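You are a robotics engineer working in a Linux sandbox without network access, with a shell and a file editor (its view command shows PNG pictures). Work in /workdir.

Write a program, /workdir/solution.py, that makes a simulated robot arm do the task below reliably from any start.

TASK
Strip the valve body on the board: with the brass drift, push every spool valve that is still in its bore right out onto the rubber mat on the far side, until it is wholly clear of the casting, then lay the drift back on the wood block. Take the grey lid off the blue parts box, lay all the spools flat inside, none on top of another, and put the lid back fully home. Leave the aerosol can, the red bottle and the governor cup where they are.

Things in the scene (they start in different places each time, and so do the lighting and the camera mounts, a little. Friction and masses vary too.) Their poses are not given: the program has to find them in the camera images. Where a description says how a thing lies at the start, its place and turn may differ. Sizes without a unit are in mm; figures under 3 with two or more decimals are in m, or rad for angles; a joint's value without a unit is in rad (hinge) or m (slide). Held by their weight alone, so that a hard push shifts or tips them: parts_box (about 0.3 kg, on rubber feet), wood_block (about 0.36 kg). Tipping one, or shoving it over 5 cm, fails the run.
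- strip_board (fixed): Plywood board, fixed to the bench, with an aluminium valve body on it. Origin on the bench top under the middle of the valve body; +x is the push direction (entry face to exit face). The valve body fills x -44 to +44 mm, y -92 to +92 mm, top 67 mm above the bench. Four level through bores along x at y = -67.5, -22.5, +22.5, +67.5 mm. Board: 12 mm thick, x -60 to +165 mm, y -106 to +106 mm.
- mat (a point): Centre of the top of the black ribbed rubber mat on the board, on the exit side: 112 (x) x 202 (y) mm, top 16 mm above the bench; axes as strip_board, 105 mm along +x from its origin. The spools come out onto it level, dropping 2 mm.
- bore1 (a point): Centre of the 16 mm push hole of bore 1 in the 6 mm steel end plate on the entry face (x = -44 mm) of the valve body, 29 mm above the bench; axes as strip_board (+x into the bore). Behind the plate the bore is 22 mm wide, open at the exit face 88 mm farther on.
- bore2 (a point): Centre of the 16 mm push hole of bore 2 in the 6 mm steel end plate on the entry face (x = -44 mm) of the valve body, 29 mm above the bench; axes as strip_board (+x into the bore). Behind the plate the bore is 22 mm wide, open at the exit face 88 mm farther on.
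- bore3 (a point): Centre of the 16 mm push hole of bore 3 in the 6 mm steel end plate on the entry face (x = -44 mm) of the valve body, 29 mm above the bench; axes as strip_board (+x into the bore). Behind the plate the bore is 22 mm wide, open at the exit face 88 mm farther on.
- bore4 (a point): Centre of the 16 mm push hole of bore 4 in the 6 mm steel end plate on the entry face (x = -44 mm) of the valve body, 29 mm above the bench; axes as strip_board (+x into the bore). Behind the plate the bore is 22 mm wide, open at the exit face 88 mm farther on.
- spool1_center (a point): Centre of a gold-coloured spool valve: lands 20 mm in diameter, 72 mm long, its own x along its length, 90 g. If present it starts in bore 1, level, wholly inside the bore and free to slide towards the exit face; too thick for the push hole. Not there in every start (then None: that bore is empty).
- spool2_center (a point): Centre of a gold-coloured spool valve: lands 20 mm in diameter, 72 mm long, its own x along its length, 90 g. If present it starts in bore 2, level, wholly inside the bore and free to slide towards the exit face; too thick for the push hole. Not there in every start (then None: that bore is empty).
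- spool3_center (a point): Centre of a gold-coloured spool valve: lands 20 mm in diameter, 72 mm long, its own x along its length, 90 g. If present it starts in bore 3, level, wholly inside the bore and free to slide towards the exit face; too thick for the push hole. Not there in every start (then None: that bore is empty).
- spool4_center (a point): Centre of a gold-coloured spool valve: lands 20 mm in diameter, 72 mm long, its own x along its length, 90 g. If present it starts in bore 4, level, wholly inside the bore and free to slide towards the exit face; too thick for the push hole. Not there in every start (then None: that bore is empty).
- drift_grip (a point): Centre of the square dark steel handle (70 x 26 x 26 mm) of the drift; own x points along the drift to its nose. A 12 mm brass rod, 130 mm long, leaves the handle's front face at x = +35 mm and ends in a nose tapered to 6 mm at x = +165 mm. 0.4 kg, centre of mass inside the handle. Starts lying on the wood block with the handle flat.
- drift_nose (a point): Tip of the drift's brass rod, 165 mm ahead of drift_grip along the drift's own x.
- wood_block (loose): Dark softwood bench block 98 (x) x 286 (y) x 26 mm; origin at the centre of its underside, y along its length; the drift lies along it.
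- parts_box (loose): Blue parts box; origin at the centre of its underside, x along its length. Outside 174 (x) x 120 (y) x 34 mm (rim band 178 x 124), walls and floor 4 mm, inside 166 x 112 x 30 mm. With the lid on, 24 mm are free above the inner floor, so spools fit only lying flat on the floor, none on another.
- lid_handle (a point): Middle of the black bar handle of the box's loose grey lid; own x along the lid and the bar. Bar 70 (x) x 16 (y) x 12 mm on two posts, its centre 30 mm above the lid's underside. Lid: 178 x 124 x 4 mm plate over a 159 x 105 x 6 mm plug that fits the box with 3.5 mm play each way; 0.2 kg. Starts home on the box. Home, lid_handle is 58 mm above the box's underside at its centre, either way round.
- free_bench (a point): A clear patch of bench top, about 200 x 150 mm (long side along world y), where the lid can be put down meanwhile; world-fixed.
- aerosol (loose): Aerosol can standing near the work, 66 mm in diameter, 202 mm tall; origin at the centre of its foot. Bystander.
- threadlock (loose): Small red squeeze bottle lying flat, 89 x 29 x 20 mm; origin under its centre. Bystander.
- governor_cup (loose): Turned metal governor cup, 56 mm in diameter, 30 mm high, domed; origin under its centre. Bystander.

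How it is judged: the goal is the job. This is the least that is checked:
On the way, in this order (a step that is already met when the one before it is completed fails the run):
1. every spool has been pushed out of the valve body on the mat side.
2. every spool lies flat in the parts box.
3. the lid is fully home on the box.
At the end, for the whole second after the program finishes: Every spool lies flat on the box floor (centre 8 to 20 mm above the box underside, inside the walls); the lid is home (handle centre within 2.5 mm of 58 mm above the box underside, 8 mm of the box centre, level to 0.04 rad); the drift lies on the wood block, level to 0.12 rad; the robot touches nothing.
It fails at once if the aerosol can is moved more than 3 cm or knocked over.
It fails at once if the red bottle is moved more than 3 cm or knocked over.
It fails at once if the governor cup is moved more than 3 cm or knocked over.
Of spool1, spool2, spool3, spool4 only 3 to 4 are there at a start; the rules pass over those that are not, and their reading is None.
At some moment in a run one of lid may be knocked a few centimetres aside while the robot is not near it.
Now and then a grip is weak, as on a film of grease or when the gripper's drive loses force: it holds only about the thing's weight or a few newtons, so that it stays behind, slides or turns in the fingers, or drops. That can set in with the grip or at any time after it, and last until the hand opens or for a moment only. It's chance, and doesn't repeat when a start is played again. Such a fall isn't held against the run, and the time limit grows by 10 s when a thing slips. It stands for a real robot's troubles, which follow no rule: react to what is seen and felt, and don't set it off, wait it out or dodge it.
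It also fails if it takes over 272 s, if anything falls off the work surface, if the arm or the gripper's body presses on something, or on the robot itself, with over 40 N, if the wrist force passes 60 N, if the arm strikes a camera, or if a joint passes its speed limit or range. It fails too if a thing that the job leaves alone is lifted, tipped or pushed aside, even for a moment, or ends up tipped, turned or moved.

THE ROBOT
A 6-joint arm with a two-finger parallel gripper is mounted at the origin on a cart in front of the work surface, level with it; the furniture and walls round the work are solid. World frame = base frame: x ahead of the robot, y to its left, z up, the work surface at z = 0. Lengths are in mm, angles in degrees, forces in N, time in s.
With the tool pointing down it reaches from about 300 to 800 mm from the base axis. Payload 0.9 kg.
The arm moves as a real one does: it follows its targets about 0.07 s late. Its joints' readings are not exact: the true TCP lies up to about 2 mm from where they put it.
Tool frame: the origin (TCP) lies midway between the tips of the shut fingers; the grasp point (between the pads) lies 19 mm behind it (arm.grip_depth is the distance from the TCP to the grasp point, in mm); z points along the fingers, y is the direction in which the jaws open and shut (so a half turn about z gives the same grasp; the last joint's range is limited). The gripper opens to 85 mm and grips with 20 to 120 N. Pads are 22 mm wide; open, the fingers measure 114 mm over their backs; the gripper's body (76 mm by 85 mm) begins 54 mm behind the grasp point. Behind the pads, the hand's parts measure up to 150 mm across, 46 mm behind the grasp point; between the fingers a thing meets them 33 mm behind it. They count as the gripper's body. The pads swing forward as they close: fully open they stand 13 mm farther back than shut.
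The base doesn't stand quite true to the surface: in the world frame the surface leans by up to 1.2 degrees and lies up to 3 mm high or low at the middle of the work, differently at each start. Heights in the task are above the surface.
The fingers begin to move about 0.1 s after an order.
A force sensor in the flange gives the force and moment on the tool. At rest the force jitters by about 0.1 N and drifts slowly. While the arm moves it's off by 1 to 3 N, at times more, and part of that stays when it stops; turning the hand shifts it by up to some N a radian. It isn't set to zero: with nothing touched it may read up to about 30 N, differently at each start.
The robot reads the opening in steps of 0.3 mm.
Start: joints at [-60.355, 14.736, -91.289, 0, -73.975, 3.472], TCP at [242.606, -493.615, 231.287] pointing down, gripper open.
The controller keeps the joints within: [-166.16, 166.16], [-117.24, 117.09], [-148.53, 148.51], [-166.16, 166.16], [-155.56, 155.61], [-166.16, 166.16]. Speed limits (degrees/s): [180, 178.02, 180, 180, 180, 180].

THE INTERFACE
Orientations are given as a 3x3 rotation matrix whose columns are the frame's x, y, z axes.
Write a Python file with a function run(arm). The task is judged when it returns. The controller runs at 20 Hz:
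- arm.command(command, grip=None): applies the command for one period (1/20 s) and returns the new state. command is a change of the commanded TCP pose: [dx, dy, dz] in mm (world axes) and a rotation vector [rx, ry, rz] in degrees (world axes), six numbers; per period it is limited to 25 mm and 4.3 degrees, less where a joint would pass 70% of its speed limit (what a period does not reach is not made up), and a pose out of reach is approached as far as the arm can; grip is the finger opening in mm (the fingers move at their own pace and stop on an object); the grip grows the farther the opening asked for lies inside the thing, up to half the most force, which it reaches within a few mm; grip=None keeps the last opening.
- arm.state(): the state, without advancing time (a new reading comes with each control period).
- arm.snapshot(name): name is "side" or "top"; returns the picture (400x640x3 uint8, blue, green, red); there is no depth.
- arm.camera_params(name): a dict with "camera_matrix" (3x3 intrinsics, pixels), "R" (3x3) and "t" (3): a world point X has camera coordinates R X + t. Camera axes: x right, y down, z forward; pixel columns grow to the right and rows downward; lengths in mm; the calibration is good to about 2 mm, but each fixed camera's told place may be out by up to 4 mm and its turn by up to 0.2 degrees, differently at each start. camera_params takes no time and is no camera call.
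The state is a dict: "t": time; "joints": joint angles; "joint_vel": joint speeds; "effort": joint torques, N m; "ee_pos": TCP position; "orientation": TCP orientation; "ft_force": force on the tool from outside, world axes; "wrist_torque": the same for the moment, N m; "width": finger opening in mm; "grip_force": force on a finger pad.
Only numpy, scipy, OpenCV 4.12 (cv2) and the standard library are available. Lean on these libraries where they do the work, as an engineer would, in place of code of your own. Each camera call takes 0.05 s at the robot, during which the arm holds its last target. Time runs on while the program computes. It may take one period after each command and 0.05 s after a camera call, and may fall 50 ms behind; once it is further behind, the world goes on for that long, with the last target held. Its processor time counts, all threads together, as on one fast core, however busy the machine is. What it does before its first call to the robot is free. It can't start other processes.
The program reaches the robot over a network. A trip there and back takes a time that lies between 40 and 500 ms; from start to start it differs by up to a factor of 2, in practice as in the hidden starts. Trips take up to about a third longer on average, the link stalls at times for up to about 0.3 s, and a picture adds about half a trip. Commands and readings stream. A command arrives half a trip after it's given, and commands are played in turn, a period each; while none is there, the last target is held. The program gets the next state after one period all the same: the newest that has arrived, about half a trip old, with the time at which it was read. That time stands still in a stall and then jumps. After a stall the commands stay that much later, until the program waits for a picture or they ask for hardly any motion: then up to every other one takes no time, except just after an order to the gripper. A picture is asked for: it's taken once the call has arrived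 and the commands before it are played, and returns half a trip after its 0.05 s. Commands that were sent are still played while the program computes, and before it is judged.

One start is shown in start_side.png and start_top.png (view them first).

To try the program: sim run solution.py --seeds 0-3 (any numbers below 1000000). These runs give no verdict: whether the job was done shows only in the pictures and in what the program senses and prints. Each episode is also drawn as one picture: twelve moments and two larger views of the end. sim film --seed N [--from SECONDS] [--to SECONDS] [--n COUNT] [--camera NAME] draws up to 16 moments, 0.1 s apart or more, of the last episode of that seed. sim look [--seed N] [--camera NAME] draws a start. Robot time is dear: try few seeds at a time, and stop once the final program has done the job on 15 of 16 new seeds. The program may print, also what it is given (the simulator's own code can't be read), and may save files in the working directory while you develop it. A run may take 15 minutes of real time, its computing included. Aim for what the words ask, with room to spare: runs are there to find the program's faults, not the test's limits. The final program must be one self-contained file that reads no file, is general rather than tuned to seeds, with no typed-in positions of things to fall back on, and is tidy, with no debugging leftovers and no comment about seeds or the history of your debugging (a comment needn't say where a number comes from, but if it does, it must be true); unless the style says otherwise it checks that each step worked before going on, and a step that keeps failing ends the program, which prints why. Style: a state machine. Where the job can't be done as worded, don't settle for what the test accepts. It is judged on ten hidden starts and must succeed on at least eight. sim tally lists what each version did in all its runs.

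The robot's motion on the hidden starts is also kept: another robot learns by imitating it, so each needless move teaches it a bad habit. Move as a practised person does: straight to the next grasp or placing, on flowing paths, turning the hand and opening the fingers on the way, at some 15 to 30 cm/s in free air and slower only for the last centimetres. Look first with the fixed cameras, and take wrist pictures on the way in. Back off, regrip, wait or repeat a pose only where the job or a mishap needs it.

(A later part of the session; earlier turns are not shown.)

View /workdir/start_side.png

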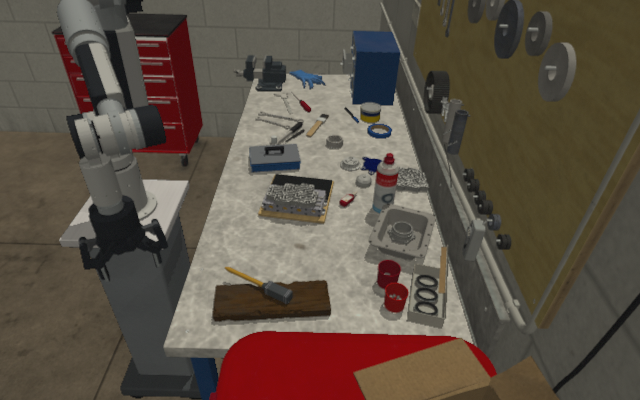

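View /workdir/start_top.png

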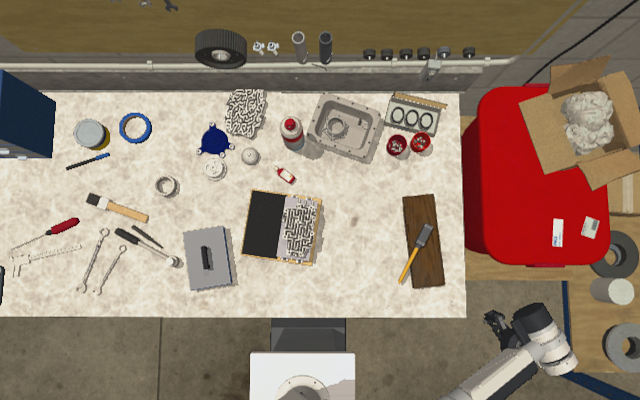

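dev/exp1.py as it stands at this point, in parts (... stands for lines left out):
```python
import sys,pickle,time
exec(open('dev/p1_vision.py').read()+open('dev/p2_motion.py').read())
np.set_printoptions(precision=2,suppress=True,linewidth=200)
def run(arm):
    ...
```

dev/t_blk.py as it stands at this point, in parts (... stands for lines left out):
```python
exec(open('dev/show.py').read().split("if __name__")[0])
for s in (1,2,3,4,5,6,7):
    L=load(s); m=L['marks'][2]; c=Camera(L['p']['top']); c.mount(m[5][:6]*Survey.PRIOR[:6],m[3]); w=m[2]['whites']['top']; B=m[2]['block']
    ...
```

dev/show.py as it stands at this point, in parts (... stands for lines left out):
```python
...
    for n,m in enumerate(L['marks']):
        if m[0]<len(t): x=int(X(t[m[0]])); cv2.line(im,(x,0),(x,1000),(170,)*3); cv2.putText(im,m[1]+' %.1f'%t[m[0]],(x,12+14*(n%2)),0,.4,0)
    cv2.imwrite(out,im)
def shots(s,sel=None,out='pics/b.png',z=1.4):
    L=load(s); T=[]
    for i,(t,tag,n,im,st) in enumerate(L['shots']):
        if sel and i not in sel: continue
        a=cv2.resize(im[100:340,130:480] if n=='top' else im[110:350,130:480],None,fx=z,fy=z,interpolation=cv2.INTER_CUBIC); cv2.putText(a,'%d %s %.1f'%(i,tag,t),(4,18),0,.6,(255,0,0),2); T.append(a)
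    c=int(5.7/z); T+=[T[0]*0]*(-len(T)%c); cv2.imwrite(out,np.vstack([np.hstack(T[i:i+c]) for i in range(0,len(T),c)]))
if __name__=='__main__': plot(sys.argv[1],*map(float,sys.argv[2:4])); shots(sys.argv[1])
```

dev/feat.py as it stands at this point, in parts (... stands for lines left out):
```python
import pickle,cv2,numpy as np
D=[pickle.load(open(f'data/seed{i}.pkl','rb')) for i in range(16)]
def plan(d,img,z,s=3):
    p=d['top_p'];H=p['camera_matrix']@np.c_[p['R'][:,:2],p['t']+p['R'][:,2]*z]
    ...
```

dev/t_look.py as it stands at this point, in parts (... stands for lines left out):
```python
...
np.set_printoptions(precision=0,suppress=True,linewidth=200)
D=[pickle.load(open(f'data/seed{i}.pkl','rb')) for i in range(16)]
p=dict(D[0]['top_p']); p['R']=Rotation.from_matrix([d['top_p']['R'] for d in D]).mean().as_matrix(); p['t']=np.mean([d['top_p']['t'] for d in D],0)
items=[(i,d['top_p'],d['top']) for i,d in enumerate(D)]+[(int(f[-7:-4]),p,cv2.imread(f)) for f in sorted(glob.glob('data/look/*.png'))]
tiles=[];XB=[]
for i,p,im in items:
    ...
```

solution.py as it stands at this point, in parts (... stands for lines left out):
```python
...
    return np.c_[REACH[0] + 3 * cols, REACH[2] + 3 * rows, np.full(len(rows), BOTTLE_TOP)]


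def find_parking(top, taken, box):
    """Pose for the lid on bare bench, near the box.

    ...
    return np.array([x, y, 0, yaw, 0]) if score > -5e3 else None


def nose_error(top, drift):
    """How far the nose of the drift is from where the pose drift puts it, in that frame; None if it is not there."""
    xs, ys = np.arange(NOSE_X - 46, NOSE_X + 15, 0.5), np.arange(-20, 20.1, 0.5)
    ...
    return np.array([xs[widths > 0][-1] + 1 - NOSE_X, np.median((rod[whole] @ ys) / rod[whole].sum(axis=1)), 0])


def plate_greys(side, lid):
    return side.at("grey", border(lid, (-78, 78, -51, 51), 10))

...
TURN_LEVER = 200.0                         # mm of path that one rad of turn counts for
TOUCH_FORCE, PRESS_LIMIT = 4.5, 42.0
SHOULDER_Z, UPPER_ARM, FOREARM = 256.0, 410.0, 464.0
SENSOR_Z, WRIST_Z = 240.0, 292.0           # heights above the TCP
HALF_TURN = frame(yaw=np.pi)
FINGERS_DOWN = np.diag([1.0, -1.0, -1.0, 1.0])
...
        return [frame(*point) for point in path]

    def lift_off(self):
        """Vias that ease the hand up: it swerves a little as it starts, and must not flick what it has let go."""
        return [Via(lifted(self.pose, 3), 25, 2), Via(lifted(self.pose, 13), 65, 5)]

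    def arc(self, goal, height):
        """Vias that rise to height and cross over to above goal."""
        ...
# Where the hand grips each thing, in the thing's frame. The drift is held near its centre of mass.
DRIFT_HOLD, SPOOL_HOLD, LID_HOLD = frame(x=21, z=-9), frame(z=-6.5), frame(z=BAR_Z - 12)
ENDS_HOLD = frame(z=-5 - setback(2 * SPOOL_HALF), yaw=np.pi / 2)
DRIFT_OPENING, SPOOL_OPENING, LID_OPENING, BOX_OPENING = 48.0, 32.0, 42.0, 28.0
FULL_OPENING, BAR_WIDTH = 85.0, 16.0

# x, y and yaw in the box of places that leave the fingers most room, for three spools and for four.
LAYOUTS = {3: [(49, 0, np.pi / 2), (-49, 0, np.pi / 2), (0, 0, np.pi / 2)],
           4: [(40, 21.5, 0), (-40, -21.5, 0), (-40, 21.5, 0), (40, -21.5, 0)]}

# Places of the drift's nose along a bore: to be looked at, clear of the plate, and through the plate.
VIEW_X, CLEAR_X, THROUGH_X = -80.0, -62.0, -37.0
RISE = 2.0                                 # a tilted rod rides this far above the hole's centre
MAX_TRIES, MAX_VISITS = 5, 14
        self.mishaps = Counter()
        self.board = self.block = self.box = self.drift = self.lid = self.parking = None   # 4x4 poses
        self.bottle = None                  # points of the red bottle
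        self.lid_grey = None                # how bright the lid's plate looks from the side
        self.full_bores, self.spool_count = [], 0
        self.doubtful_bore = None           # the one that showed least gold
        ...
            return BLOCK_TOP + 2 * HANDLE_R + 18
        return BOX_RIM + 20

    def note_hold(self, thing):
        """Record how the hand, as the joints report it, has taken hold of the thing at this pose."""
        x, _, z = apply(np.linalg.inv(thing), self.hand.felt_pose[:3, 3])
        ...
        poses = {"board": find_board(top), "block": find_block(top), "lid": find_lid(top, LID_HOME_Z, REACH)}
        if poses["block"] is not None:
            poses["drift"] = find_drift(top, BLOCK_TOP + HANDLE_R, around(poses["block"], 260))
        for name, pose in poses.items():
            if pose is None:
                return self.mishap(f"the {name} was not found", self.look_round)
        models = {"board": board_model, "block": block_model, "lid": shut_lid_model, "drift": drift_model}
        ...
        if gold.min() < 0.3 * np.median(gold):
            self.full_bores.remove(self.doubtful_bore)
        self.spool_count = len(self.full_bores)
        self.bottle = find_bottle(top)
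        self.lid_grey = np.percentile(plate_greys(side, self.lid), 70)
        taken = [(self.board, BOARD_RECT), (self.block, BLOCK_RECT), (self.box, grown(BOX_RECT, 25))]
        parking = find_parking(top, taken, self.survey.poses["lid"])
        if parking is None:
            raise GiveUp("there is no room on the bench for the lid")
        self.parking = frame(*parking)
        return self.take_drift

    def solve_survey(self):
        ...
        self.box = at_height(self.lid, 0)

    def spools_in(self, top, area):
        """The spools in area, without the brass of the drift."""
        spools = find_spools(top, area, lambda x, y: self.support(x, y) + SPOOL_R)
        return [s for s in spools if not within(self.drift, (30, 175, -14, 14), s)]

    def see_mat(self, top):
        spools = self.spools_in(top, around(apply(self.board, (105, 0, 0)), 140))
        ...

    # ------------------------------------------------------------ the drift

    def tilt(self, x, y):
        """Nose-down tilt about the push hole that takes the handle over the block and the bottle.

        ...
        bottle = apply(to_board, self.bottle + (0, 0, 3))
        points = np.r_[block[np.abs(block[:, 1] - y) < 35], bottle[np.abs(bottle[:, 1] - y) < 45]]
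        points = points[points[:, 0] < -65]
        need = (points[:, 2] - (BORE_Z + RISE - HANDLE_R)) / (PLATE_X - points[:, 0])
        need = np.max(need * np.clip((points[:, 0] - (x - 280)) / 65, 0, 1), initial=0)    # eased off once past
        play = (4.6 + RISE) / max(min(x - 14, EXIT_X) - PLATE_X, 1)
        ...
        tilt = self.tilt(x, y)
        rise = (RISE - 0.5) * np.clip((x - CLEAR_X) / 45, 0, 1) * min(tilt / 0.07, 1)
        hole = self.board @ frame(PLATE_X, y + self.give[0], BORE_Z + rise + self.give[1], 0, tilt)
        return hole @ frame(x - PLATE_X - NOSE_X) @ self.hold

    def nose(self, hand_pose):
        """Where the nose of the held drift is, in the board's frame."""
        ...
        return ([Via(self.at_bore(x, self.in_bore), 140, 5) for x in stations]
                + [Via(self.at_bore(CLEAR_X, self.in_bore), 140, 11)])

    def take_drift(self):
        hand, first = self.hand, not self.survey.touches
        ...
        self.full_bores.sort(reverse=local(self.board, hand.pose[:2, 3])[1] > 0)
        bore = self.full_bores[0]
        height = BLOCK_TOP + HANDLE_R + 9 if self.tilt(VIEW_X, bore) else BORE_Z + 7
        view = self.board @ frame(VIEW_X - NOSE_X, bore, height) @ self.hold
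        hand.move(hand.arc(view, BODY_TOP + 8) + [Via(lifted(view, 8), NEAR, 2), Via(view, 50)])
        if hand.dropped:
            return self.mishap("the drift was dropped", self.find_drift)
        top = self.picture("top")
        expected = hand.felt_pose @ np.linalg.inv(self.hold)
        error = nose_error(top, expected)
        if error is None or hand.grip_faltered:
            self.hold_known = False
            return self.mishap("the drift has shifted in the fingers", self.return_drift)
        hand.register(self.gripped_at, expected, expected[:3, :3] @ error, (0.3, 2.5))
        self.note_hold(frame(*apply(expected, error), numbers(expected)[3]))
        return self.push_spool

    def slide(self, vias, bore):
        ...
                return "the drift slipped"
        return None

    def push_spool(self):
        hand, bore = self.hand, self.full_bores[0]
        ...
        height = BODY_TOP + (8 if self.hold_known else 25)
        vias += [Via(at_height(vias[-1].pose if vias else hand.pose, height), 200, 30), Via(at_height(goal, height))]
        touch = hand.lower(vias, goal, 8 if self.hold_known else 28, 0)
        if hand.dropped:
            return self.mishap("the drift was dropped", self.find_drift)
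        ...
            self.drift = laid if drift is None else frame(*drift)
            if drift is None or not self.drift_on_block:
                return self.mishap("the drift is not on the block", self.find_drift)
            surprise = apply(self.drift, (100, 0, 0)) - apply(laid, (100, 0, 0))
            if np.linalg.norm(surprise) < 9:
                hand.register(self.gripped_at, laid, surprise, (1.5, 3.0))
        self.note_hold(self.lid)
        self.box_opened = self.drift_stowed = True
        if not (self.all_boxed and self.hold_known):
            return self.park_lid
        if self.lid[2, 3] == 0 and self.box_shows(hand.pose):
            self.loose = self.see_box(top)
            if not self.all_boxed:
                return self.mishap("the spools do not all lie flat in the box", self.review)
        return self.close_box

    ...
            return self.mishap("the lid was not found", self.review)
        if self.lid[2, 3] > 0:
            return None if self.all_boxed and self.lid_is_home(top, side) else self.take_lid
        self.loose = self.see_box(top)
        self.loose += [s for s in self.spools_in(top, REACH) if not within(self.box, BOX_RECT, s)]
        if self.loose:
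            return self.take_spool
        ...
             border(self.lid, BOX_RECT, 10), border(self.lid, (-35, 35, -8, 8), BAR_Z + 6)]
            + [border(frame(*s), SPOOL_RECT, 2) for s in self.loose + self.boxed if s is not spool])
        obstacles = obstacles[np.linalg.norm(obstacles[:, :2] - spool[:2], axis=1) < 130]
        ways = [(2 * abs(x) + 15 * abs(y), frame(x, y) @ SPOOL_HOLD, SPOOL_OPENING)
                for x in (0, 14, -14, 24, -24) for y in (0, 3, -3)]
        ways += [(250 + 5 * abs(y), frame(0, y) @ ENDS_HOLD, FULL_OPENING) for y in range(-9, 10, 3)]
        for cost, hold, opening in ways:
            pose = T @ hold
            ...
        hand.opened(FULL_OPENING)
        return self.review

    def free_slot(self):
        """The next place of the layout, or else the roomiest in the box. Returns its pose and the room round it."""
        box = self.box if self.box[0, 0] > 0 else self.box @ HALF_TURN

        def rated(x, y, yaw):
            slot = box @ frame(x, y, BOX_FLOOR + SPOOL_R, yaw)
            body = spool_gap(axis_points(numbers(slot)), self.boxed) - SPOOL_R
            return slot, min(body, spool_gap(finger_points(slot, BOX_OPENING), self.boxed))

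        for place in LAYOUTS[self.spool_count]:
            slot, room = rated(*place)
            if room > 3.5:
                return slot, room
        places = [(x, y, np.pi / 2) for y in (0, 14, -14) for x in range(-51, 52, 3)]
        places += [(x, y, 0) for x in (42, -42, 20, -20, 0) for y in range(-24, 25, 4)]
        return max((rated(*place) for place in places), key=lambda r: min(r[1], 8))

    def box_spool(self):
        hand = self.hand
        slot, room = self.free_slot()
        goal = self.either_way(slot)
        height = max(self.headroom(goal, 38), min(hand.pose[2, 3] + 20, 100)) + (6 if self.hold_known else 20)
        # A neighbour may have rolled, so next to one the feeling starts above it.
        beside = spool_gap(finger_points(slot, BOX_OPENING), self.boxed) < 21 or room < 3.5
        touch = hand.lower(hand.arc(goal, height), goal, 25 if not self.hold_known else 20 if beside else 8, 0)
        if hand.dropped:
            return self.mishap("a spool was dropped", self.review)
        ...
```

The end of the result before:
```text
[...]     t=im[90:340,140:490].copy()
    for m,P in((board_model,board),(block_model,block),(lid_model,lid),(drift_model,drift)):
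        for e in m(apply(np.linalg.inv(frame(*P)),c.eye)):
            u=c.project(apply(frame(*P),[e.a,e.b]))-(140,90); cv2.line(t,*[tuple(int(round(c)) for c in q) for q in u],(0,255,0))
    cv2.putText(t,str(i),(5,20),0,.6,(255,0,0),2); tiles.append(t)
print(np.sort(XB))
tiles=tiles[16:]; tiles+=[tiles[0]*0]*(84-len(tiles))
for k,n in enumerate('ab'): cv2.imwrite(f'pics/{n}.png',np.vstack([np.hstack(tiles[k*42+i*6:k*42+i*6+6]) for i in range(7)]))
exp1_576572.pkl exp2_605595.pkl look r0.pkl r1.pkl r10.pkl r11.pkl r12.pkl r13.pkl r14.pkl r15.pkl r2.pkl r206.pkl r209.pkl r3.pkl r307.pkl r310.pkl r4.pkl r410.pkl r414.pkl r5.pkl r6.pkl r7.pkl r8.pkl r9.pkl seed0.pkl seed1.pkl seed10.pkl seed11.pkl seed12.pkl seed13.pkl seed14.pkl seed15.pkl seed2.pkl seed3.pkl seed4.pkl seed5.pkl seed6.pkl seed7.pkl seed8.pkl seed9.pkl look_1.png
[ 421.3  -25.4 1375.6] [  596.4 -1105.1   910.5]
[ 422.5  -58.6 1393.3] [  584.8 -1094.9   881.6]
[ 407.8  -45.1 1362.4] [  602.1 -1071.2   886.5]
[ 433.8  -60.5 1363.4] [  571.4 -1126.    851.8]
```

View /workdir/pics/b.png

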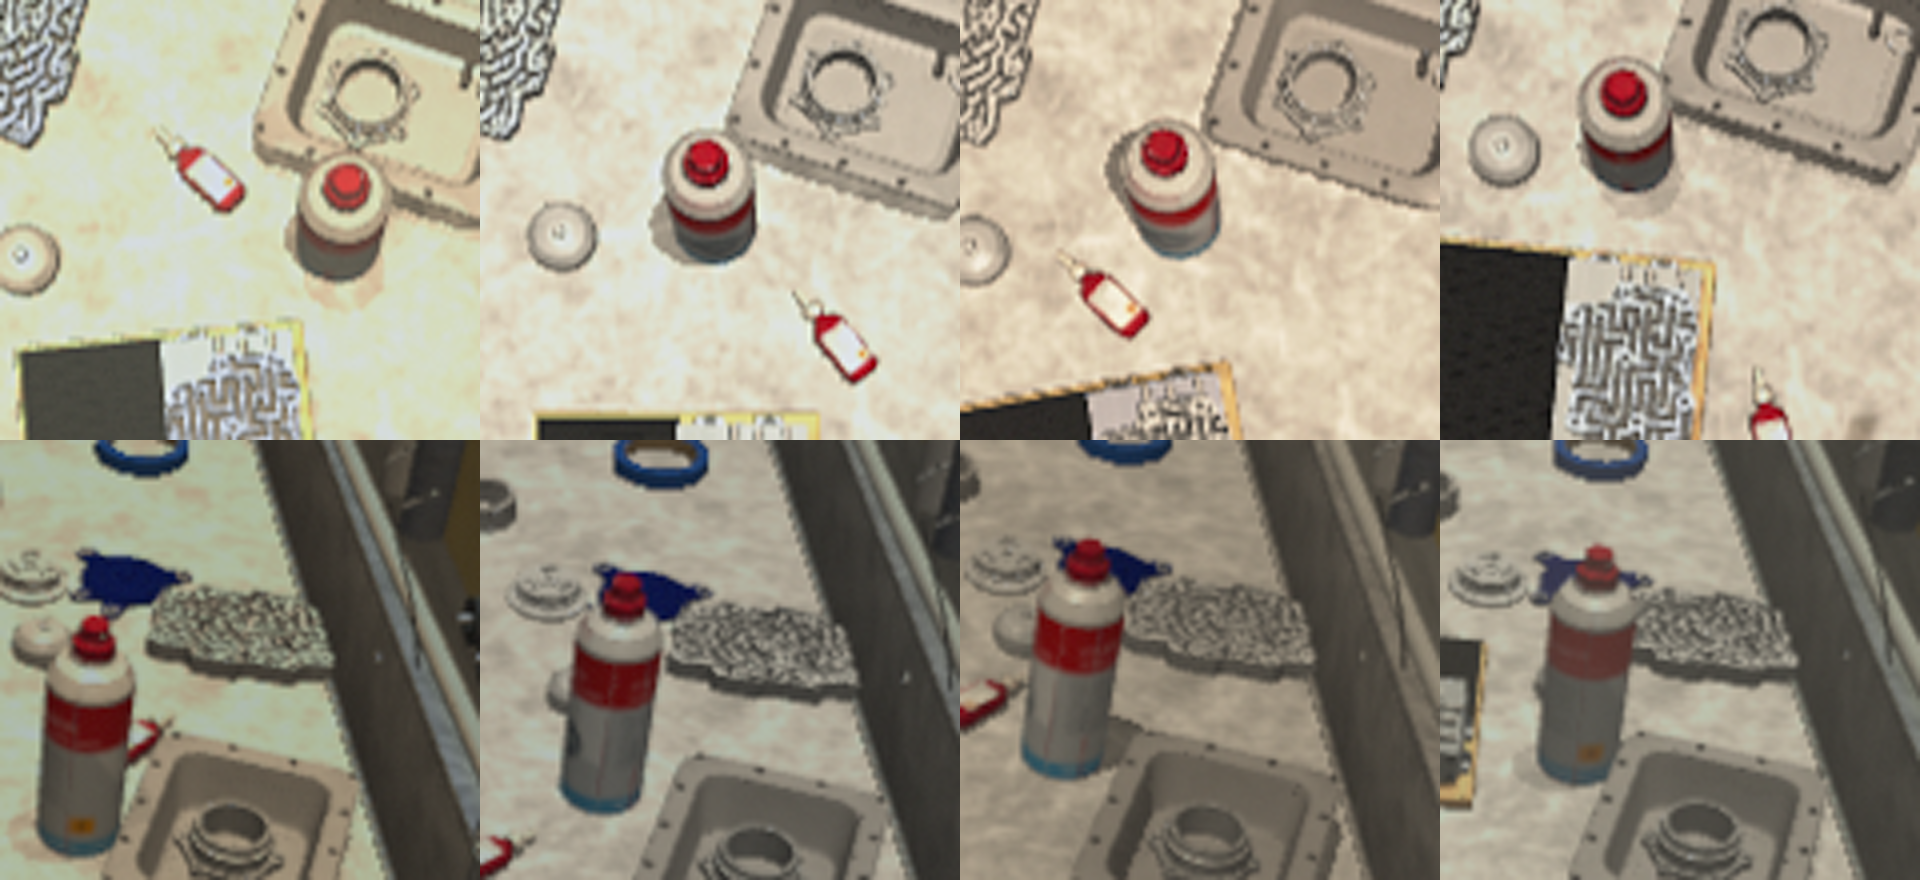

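```bash
cd /workdir && python3 - <<'P'
def sub(path,a,b):
    s=open(path).read(); assert s.count(a)==1,(a,s.count(a)); open(path,'w').write(s.replace(a,b))
V='dev/p1_vision.py'
sub(V,"def find_parking(",'''def find_can(top, side):
    """x and y of the aerosol can: a red cap in a pale ring from above, over a red band from the side."""
    step, spot = 3, [(-9, 9, -9, 9, 1)]
    cap, cap_aside, band = (np.clip(picture.plan("red", z, REACH, step) / 0.2, 0, 1)
                            for picture, z in ((top, CAP_Z), (side, CAP_Z), (side, BAND_Z)))
    layers = [(cap, spot + ring(12, 12, 7, 13, -1.5)), (cap_aside, spot), (band, [(-20, 20, -20, 20, 1)])]
    x, y, _, score = search(layers, REACH, step, [0.0])
    return np.array([x, y]) if score > 1.6 else None


def find_parking(''')
sub(V,"REACH = (","CAN_R, CAP_Z, BAND_Z = 33.0, 190.0, 105.0\nREACH = (")
P
cat dev/p1_vision.py dev/p2_motion.py dev/p3_job.py > solution.py
cat > dev/t_can.py <<'P'
exec(open('dev/show.py').read().split("if __name__")[0])
import glob
D=[pickle.load(open(f'data/seed{i}.pkl','rb')) for i in range(16)]
items=[(i,d['top_p'],d['top'],d['side_p'],d['side']) for i,d in enumerate(D)]
for s in (206,209,307,310,410,414):
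    L=load(s); items.append((s,L['p']['top'],L['shots'][0][3],L['p']['side'],L['shots'][1][3]))
_s=search
def search(*a):
    global last
    last=_s(*a); return last
for i,p,im,q,im2 in items:
    top=Picture(Camera(p),im); side=Picture(Camera(q),im2); b=frame(*find_board(top)); c=find_can(top,side)
    print(i,c,round(float(last[3]),2),local(b,last[:2])[:2])
p=dict(D[0]['top_p']); p['R']=Rotation.from_matrix([d['top_p']['R'] for d in D]).mean().as_matrix(); p['t']=np.mean([d['top_p']['t'] for d in D],0)
out=[]
for f in sorted(glob.glob('data/look/*.png')):
    top=Picture(Camera(p),cv2.imread(f)); b=frame(*find_board(top))
    x,y,_,sc=search([(np.clip(top.plan('red',190,REACH,3)/.2,0,1),[(-9,9,-9,9,1)]+ring(12,12,7,13,-1.5))],REACH,3,[0.])
    out.append([int(f[-7:-4]),*local(b,(x,y))[:2],sc*100])
out=np.array(out); print(out[np.argsort(-out[:,2])][:22])
P
python3 dev/t_can.py
```

```text
0 [836.  39.] 2.91 [ 148.2 -255.4]
1 [803.  45.] 2.44 [  17.2 -290.3]
2 [818.  75.] 2.76 [ 156.6 -252.7]
3 [791.  36.] 2.79 [  10.9 -223.4]
4 [809.  36.] 2.53 [  94.8 -265.8]
5 [749.  69.] 2.47 [  65.4 -216.2]
6 [815.  36.] 2.57 [ 142.3 -288.1]
7 [770.   9.] 2.52 [   6.7 -180.9]
8 [830.  72.] 2.45 [  32.3 -242.5]
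9 [806.  63.] 2.55 [ -11.6 -267.7]
10 [824.  87.] 2.82 [ 152.6 -209.9]
11 [761.  48.] 2.78 [  64.7 -217.7]
12 [794.  81.] 2.8 [ 109.2 -272.4]
13 [749.  39.] 2.84 [  53.6 -211.6]
14 [755.  21.] 2.76 [ -40.9 -226.5]
15 [767.  78.] 2.52 [ 122.6 -187.1]
206 [761.  30.] 2.78 [  29.4 -162.2]
209 [809.  78.] 2.78 [  80.2 -267.4]
307 [803.  75.] 2.8 [ 101.6 -311.1]
310 [845.  96.] 2.68 [ 120.2 -291. ]
410 [749.   6.] 2.71 [  19.6 -260.3]
414 [734. -75.] 2.56 [ -94.1 -158.5]
[[ 137.   526.    -4.3   55.2]
 [ 155.   471.4  -30.5   58. ]
 [ 143.   -52.  -124.7   50.3]
 [ 149.    23.3 -165.    51.2]
 [ 102.   192.4 -166.    87.7]
 [ 166.   164.3 -182.1   82.5]
 [ 142.   -14.1 -193.9   69.6]
 [ 128.    34.3 -200.6   83.6]
 [ 114.    92.7 -206.9   60.7]
 [ 109.   165.4 -207.4   88.4]
 [ 169.   -18.4 -208.5   61.1]
 [ 106.    11.2 -210.5   88.2]
 [ 176.   135.5 -212.3   75.2]
 [ 146.     2.  -218.9   88.7]
 [ 177.   -51.6 -219.8   83.5]
 [ 162.   -32.5 -221.4   93.9]
 [ 127.   -16.  -221.5   94.1]
 [ 116.    27.4 -222.5   57.6]
 [ 161.    39.8 -224.9   80.8]
 [ 107.    77.6 -227.6   73. ]
 [ 168.    15.2 -228.1   86.3]
 [ 125.   -23.3 -228.5   58.2]]
```

```bash
cd /workdir && cat > dev/t_slope.py <<'P'
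exec(open('dev/show.py').read().split("if __name__")[0])
T=[]
for s in "410 414 15 12 13 14 206 209 307 310 0 7 11 10 3 6 2 5".split():
    L=load(s); M=L['marks']; R=L['rows']
    cams={k:Camera(L['p'][k]) for k in L['p']}; sv=Survey(cams); sv._mount(M[-1][5])
    def hp(st,off=(0,0)):
        X=np.eye(4); X[:3,:3],X[:3,3]=st['orientation'],st['ee_pos']; return frame(*off)@np.linalg.inv(sv.bench)@X@FINGERS_DOWN
    def pic(tag,k=0): 
        x=[x for x in L['shots'] if x[1]==tag and x[2]=='top'][k]; return Picture(cams['top'],x[3],M[-1][2]['whites']['top']),x[4],x[3]
    mk=lambda tag:[m for m in M if m[1]==tag][0]
    if sum(m[1]=='take_drift' for m in M)>1: continue
    m=mk('aim_drift'); P,st,im=pic('aim_drift'); ex=hp(st)@np.linalg.inv(m[2]['hold']); e=nose_error(P,ex)
    xs=np.arange(50,160,1.); ys=np.arange(-12,12.1,.5)+e[1]; G=P.at('yellow',apply(ex,np.stack(np.meshgrid(xs,ys,[0.],indexing='ij'),-1)[:,:,0]))
    g=P.at('gold',apply(ex,np.stack(np.meshgrid(xs,ys,[0.],indexing='ij'),-1)[:,:,0]))
    out=[]
    for W in (g, np.clip(G-0.5*G.max(1,keepdims=True),0,None)):
        w=g.sum(1)*.5; med=np.median(w[(xs>120)&(xs<145)]); ok=(w>.75*med)&(w<1.3*med); ok[:np.argmax(ok)+3]=False
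        c=(W@ys)[ok]/W.sum(1)[ok]; sl=np.polyfit(xs[ok]-21,c,1); out+=[sl[0]/DEG,sl[1]]
    m=mk('take_lid'); P2,_,_=pic('take_lid'); laid=m[2]['drift']; d=find_drift(P2,39,around(apply(laid,(65,0,0)),150)); ly=wrap(d[3]-numbers(laid)[3])/DEG
    print(s,'from',xs[ok][0],'w %.1f'%med,np.array(out),'laid yaw %.1f'%ly,'nose',e[:2],'=> ox %.1f'%-(e[1]-ly*DEG*115),'laid',(apply(frame(*d),(21,0,0))-apply(laid,(21,0,0)))[:2]+m[4],'final',M[-1][4])
    c=cams['top'].project(apply(ex,(120,0,0))).astype(int)-(40,22); z=cv2.resize(im[c[1]:c[1]+44,c[0]:c[0]+80],None,fx=6,fy=6,interpolation=cv2.INTER_CUBIC)
    cv2.putText(z,s,(4,18),0,.6,(255,0,0),2); T.append(z)
T+=[T[0]*0]*(-len(T)%4); cv2.imwrite('pics/b.png',np.vstack([np.hstack(T[i:i+4]) for i in range(0,len(T),4)]))
P
python3 dev/t_slope.py
```

View /workdir/pics/b.png

```text
410 from 81.0 w 9.3 [ 3.2 -1.8  2.2 -0. ] laid yaw 3.6 nose [3.5 5.2] => ox 2.0 laid [-6.5  3.4] final [-5.2 -0.6]
414 from 126.0 w 12.6 [ 1.3 -0.8  2.  -2.2] laid yaw 1.4 nose [4. 2.] => ox 0.7 laid [-1.6  2. ] final [-0.6  1.7]
15 from 89.0 w 9.1 [0.3 3.  0.1 3.3] laid yaw 0.1 nose [-2.   3.8] => ox -3.6 laid [-5.7  2.7] final [-3.4  2.4]
12 from 84.0 w 9.3 [-1.5  3.1 -1.4  2.6] laid yaw -2.9 nose [ 1.5 -0.2] => ox -5.6 laid [-6.5  2.9] final [1.  4.3]
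13 from 70.0 w 8.7 [-1.   1.8 -1.1  1.8] laid yaw -2.0 nose [ 2.5 -0.2] => ox -3.8 laid [-4.9  1. ] final [-0.2  2.1]
14 from 82.0 w 10.9 [-0.2  1.9  0.5  1.1] laid yaw -0.3 nose [3.5 1.5] => ox -2.1 laid [-1.1 -1.3] final [-1.7 -0.4]
206 from 93.0 w 8.4 [1.1 1.3 1.1 1.1] laid yaw 1.9 nose [-1.5  3.5] => ox 0.4 laid [-3.4  1.1] final [-3.1  1.5]
Traceback (most recent call last):
  File "/workdir/dev/t_slope.py", line 18, in <module>
    c=(W@ys)[ok]/W.sum(1)[ok]; sl=np.polyfit(xs[ok]-21,c,1); out+=[sl[0]/DEG,sl[1]]
                                  ~~~~~~~~~~^^^^^^^^^^^^^^^
TypeError: expected non-empty vector for x
```

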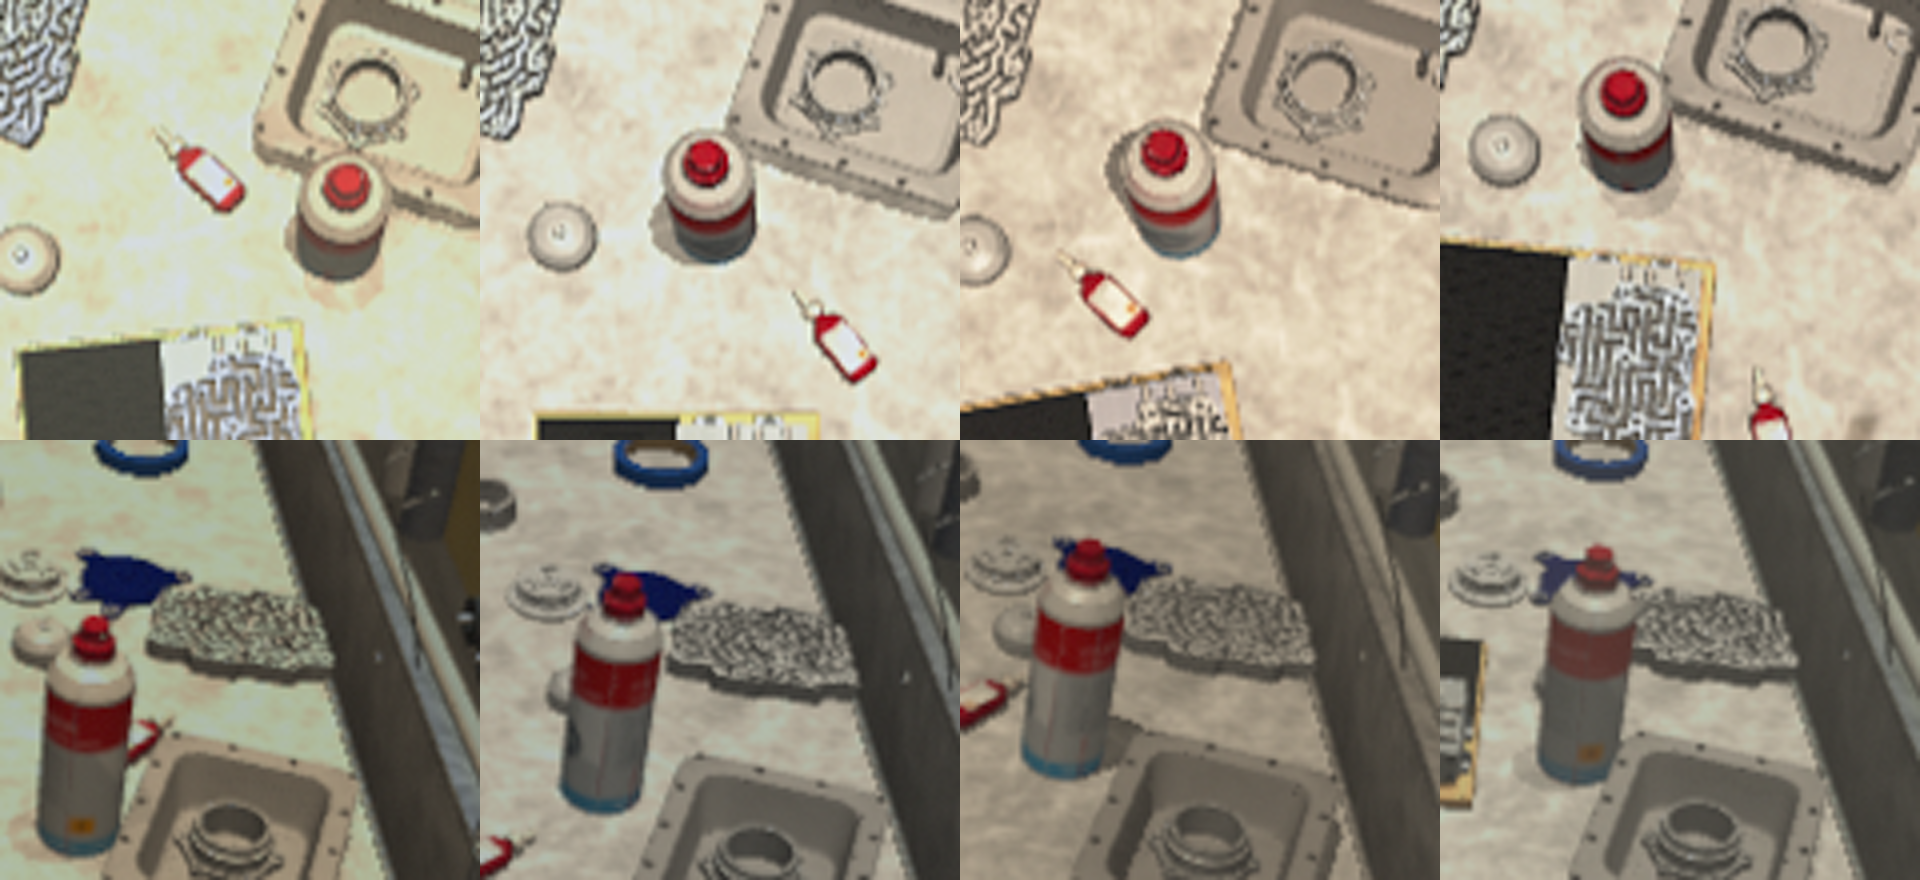

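```bash
cd /workdir && python3 - <<'P'
def sub(path,a,b):
    s=open(path).read(); assert s.count(a)==1,(a,s.count(a)); open(path,'w').write(s.replace(a,b))
V,M,J='dev/p1_vision.py','dev/p2_motion.py','dev/p3_job.py'
s=open(V).read(); a=s.index("def nose_error"); b=s.index("def plate_greys")
s=s[:a]+'''def drift_error(top, drift, pivot):
    """How far the held drift is from the pose drift: x and y at the point pivot along it, and yaw. None if unseen."""
    xs, ys = np.arange(70, NOSE_X + 15, 0.5), np.arange(-20, 20.1, 0.5)
    gold = top.at("gold", apply(drift, np.stack(np.meshgrid(xs, ys, [0.0], indexing="ij"), axis=-1)[:, :, 0]))
    count, labels, stats, _ = cv2.connectedComponentsWithStats((gold > 0.5).astype(np.uint8))
    if count < 2:
        return None
    rod = labels == 1 + stats[1:, cv2.CC_STAT_AREA].argmax()
    widths = rod.sum(axis=1) * 0.5
    whole = (widths > 6) & (widths < 17)
    whole[:whole.argmax() + 6] = False     # where it comes out from under the wrist
    if whole.sum() < 12 or widths[-1]:
        return None
    # The less of the rod shows, the more the line through it is held to the hand's own heading.
    middles = (rod[whole] @ ys) / rod[whole].sum(axis=1)
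    rows = np.r_[np.c_[np.ones(len(middles)), xs[whole] - pivot], [(0.8, 0), (0, 60)]]
    y, yaw = np.linalg.lstsq(rows, np.r_[middles, 0, 0], rcond=None)[0]
    # The thin tip fades out just short of its true end.
    return xs[widths > 0][-1] + 1 - NOSE_X, y, yaw


'''+s[b:]
open(V,'w').write(s)
sub(J,'''        error = nose_error(top, expected)
''','''        error = drift_error(top, expected, self.hold[0, 3])
''')
sub(J,'''        hand.register(self.gripped_at, expected, expected[:3, :3] @ error, (0.3, 2.5))
        self.note_hold(frame(*apply(expected, error), numbers(expected)[3]))
''','''        # The jaws centre the handle, but it can sit a few degrees askew between them.
        x, y, yaw = error
        hand.register(self.gripped_at, expected, expected[:3, :3] @ (x, y, 0), (1.0, 2.5))
        self.gripped_at = expected @ frame(self.hold[0, 3] + x, y, 0, yaw) @ frame(-self.hold[0, 3])
        self.hold = np.linalg.inv(self.gripped_at) @ hand.felt_pose
''')
sub(J,"surprise = apply(self.drift, (100, 0, 0)) - apply(laid, (100, 0, 0))","surprise = (self.drift - laid)[:3] @ DRIFT_HOLD[:, 3]")
sub(J,"if np.linalg.norm(surprise) < 9:","if np.linalg.norm(surprise) < 12:")
sub(J,"(1.5, 3.0))","(1.2, 4.0))")
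# can
sub(J,'''        self.lid_grey = None ''','''        self.can = None                     # x and y of the aerosol can
        self.first_top = None               # the first picture, which shows what else on the bench is gold
        self.lid_grey = None ''')
sub(J,'''        for name, pose in poses.items():
            if pose is None:''','''        for name, pose in {**poses, "aerosol can": find_can(top, side)}.items():
            if pose is None:''')
sub(J,"        self.bottle = find_bottle(top)\n","        self.bottle, self.can, self.first_top = find_bottle(top), find_can(top, side), top\n")
sub(J,'''    def note_hold(self''','''    def lean(self, T, stroke=0.0):
        """Roll about the x axis of T that keeps the hand's knuckles off the can, within stroke mm of T's origin."""
        x, y, _ = local(T, self.can)
        ahead, wide = max(abs(x) - stroke - KNUCKLE_X, 0), CAN_R + 11
        overlap = KNUCKLE_Y + np.sqrt(wide ** 2 - ahead ** 2) - abs(y) if ahead < wide else 0
        return np.sign(y) * np.clip(overlap / KNUCKLE_Z, 0, 0.28)

    def note_hold(self''')
sub(M,"SENSOR_Z, WRIST_Z =","KNUCKLE_X, KNUCKLE_Y, KNUCKLE_Z = 22.0, 66.0, 80.0     # corner of the half-shut hand, from what it holds\nSENSOR_Z, WRIST_Z =")
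sub(J,'''        return hole @ frame(x - PLATE_X - NOSE_X) @ self.hold
''','''        roll = self.lean(self.board @ frame(-155, y), 75)
        return hole @ frame(x - PLATE_X - NOSE_X, roll=roll) @ self.hold
''')
sub(J,'''        view = self.board @ frame(VIEW_X - NOSE_X, bore, height) @ self.hold
''','''        view = self.board @ frame(VIEW_X - NOSE_X, bore, height, roll=self.roll(bore)) @ self.hold
''')
sub(J,'''        roll = self.lean(self.board @ frame(-155, y), 75)
        return hole @ frame(x - PLATE_X - NOSE_X, roll=roll) @ self.hold
''','''        return hole @ frame(x - PLATE_X - NOSE_X, roll=self.roll(y)) @ self.hold
''')
sub(J,'''    def tilt(self, x, y):''','''    def roll(self, y):
        """The lean that the hand keeps through the whole stroke into the bore at y."""
        return self.lean(self.board @ frame(-150, y), 75)

    def tilt(self, x, y):''')
sub(J,"need = (points[:, 2] - (BORE_Z + RISE - HANDLE_R)) / (PLATE_X - points[:, 0])","underside = BORE_Z + RISE - HANDLE_R * (1 + abs(self.roll(y)))\n        need = (points[:, 2] - underside) / (PLATE_X - points[:, 0])")
sub(J,'''        ways = [(2 * abs(x) + 15 * abs(y), frame(x, y) @ SPOOL_HOLD, SPOOL_OPENING)
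                for x in (0, 14, -14, 24, -24) for y in (0, 3, -3)]
''','''        roll = self.lean(T)
        across = frame(roll=roll) @ lifted(SPOOL_HOLD, 15 * abs(roll))       # the lower fingertip stays off the ground
        ways = [(2 * abs(x) + 15 * abs(y), frame(x, y) @ across, SPOOL_OPENING)
                for x in (0, 14, -14, 24, -24) for y in (0, 4, -4)]
''')
sub(J,"48.0, 32.0, 42.0, 28.0","48.0, 34.0, 42.0, 28.0")
# layout
s=open(J).read(); a=s.index("\n# x, y and yaw in the box"); b=s.index("\n# Places of the drift's nose"); s=s[:a]+s[b:]
a=s.index("    def free_slot"); b=s.index("        if hand.dropped:",s.index("    def box_spool"))
s=s[:a]+'''    def free_slot(self):
        """The next place across the box with room for a spool and the open fingers, or else the roomiest."""
        box = self.box if self.box[0, 0] > 0 else self.box @ HALF_TURN
        places = [(x, y, np.pi / 2) for y in (0, 12, -12) for x in range(51, -52, -1)]
        places += [(x, y, 0) for x in (40, -40, 20, -20, 0) for y in range(-24, 25, 4)]
        enough = 0.9 if self.spool_count > 3 else 15
        best = (-np.inf, None)
        for x, y, yaw in places:
            slot = box @ frame(x, y, BOX_FLOOR + SPOOL_R, yaw)
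            body = spool_gap(apply(slot, [(-28, 0, 0), (0, 0, 0), (28, 0, 0)])[:, :2], self.boxed) - SPOOL_R
            room = min(body, spool_gap(finger_points(slot, BOX_OPENING), self.boxed))
            if room > enough:
                return slot
            best = max(best, (room, slot), key=lambda b: b[0])
        return best[1]

    def box_spool(self):
        hand = self.hand
        slot = self.free_slot()
        goal = self.either_way(slot)
        height = max(self.headroom(goal, 38), min(hand.pose[2, 3] + 20, 100)) + (6 if self.hold_known else 20)
        # A neighbour may have rolled, so the feeling starts above it.
        above = 30 if not self.hold_known else 20 if self.boxed else 8
        touch = hand.lower(hand.arc(goal, height), goal, above, 0)
'''+s[b:]
open(J,'w').write(s)
sub(J,'''        self.loose = self.see_box(top)
        self.loose += [s for s in self.spools_in(top, REACH) if not within(self.box, BOX_RECT, s)]
''','''        astray = self.see_box(top)
        outside = [s for s in self.spools_in(top, REACH) if not within(self.box, BOX_RECT, s)]
        self.loose = (astray + outside)[:max(self.spool_count - len(self.boxed), 0)]
''')
sub(J,'''        """The spools in area, without the brass of the drift."""
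        spools = find_spools(top, area, lambda x, y: self.support(x, y) + SPOOL_R)
        return [s for s in spools if not within(self.drift, (30, 175, -14, 14), s)]
''','''        """The spools in area, without the brass of the drift or what was gold from the start."""
        spools = find_spools(top, area, lambda x, y: self.support(x, y) + SPOOL_R)
        return [s for s in spools if not within(self.drift, (30, 175, -14, 14), s)
                and self.first_top.at("gold", cover(frame(*s), (-32, 32, -7, 7))).mean() < 0.6]
''')
sub(M,'''        """Vias that ease the hand up: it swerves a little as it starts, and must not flick what it has let go."""
        return [Via(lifted(self.pose, 3), 25, 2), Via(lifted(self.pose, 13), 65, 5)]
''','''        """Vias that ease the hand up. It swerves towards the base as it starts, which would flick what it let go."""
        here = self.pose
        out = unit(here[:2, 3])
        return [Via(frame(*1.3 * out, 3) @ here, 25, 2), Via(frame(*2.5 * out, 13) @ here, 65, 5)]
''')
P
cat dev/p1_vision.py dev/p2_motion.py dev/p3_job.py > solution.py; python3 -m pyflakes solution.py; awk 'length>120' solution.py
cat > dev/t_slope.py <<'P'
exec(open('dev/show.py').read().split("if __name__")[0])
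T=[]
for s in "410 414 15 12 13 14 206 209 307 310 0 7 11 10 3 6 2 5 4 8 9".split():
    L=load(s); M=L['marks']; R=L['rows']
    cams={k:Camera(L['p'][k]) for k in L['p']}; sv=Survey(cams); sv._mount(M[-1][5])
    def hp(st,off=(0,0)):
        X=np.eye(4); X[:3,:3],X[:3,3]=st['orientation'],st['ee_pos']; return frame(*off)@np.linalg.inv(sv.bench)@X@FINGERS_DOWN
    def pic(tag,k=0): 
        x=[x for x in L['shots'] if x[1]==tag and x[2]=='top'][k]; return Picture(cams['top'],x[3],M[-1][2]['whites']['top']),x[4],x[3]
    mk=lambda tag:[m for m in M if m[1]==tag][0]
    if sum(m[1]=='take_drift' for m in M)>1: continue
    m=mk('aim_drift'); P,st,im=pic('aim_drift'); ex=hp(st)@np.linalg.inv(m[2]['hold']); e=drift_error(P,ex,21)
    m=mk('take_lid'); P2,_,_=pic('take_lid'); laid=m[2]['drift']; d=find_drift(P2,39,around(apply(laid,(65,0,0)),150)); ly=wrap(d[3]-numbers(laid)[3])/DEG
    print(s,None if e is None else np.array([e[0],e[1],e[2]/DEG,e[1]+e[2]*120]),'laid yaw %.1f'%ly,'old',mk('push_spool')[4],'final',M[-1][4])
    c=cams['top'].project(apply(ex,(120,0,0))).astype(int)-(40,22); z=cv2.resize(im[c[1]:c[1]+44,c[0]:c[0]+80],None,fx=6,fy=6,interpolation=cv2.INTER_CUBIC)
    cv2.putText(z,s,(4,18),0,.6,(255,0,0),2); T.append(z)
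T+=[T[0]*0]*(-len(T)%4); cv2.imwrite('pics/b.png',np.vstack([np.hstack(T[i:i+4]) for i in range(0,len(T),4)]))
P
python3 dev/t_slope.py
```

View /workdir/pics/b.png

```text
410 [ 3.5 -1.   2.8  4.8] laid yaw 3.6 old [-5.2 -0.6] final [-5.2 -0.6]
414 [4.  0.6 0.7 2.1] laid yaw 1.4 old [-2.1  1. ] final [-0.6  1.7]
15 [-2.   2.8  0.4  3.6] laid yaw 0.1 old [-3.7  0.7] final [-3.4  2.4]
12 [ 1.5  2.8 -1.4 -0.1] laid yaw -2.9 old [0.3 0.7] final [1.  4.3]
13 [ 2.5  1.6 -0.9 -0.3] laid yaw -2.0 old [0.1 1.2] final [-0.2  2.1]
14 [ 3.5  1.8 -0.1  1.6] laid yaw -0.3 old [-1.6  0.9] final [-1.7 -0.4]
206 [-1.5  1.6  0.9  3.4] laid yaw 1.9 old [-3.5 -1.2] final [-3.1  1.5]
209 [0.  0.6 1.6 3.9] laid yaw 2.3 old [-4.2  0.6] final [-4.1  1. ]
307 [ 1.5  0.9 -1.3 -1.8] laid yaw -2.3 old [1.7 0.1] final [1.6 3. ]
310 [1.5 0.1 0.8 1.8] laid yaw 1.8 old [-1.7 -0.3] final [-1.4  3.4]
0 [ 1.   1.2 -0.9 -0.7] laid yaw -2.2 old [0.8 0. ] final [0.2 0.8]
7 [ 0.5  2.4 -1.   0.4] laid yaw -1.6 old [-0.2  0.4] final [-0.5  1.2]
11 [-3.   3.2 -0.3  2.7] laid yaw -0.5 old [-2.7  0.3] final [-2.7  1.5]
10 [ 2.5  2.8 -2.  -1.5] laid yaw -3.0 old [1.5 0.5] final [0.9 0.8]
3 [-4.5  0.8 -0.2  0.5] laid yaw -0.5 old [ 0.2 -4.3] final [ 0.2 -4.3]
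6 [-2.  -0.2 -0.8 -2. ] laid yaw -1.5 old [ 1.7 -3.7] final [ 0.6 -1.5]
2 [ 3.  -1.2 -0.6 -2.5] laid yaw -2.0 old [ 3.2 -0.4] final [1.6 1.3]
5 [-5.   1.4 -0.2  1.1] laid yaw -1.2 old [-0.9 -3.6] final [-1.  -1.4]
4 [-8.5  3.5 -0.1  3.2] laid yaw 0.1 old [-3.9 -3.9] final [-2.8 -2.1]
```

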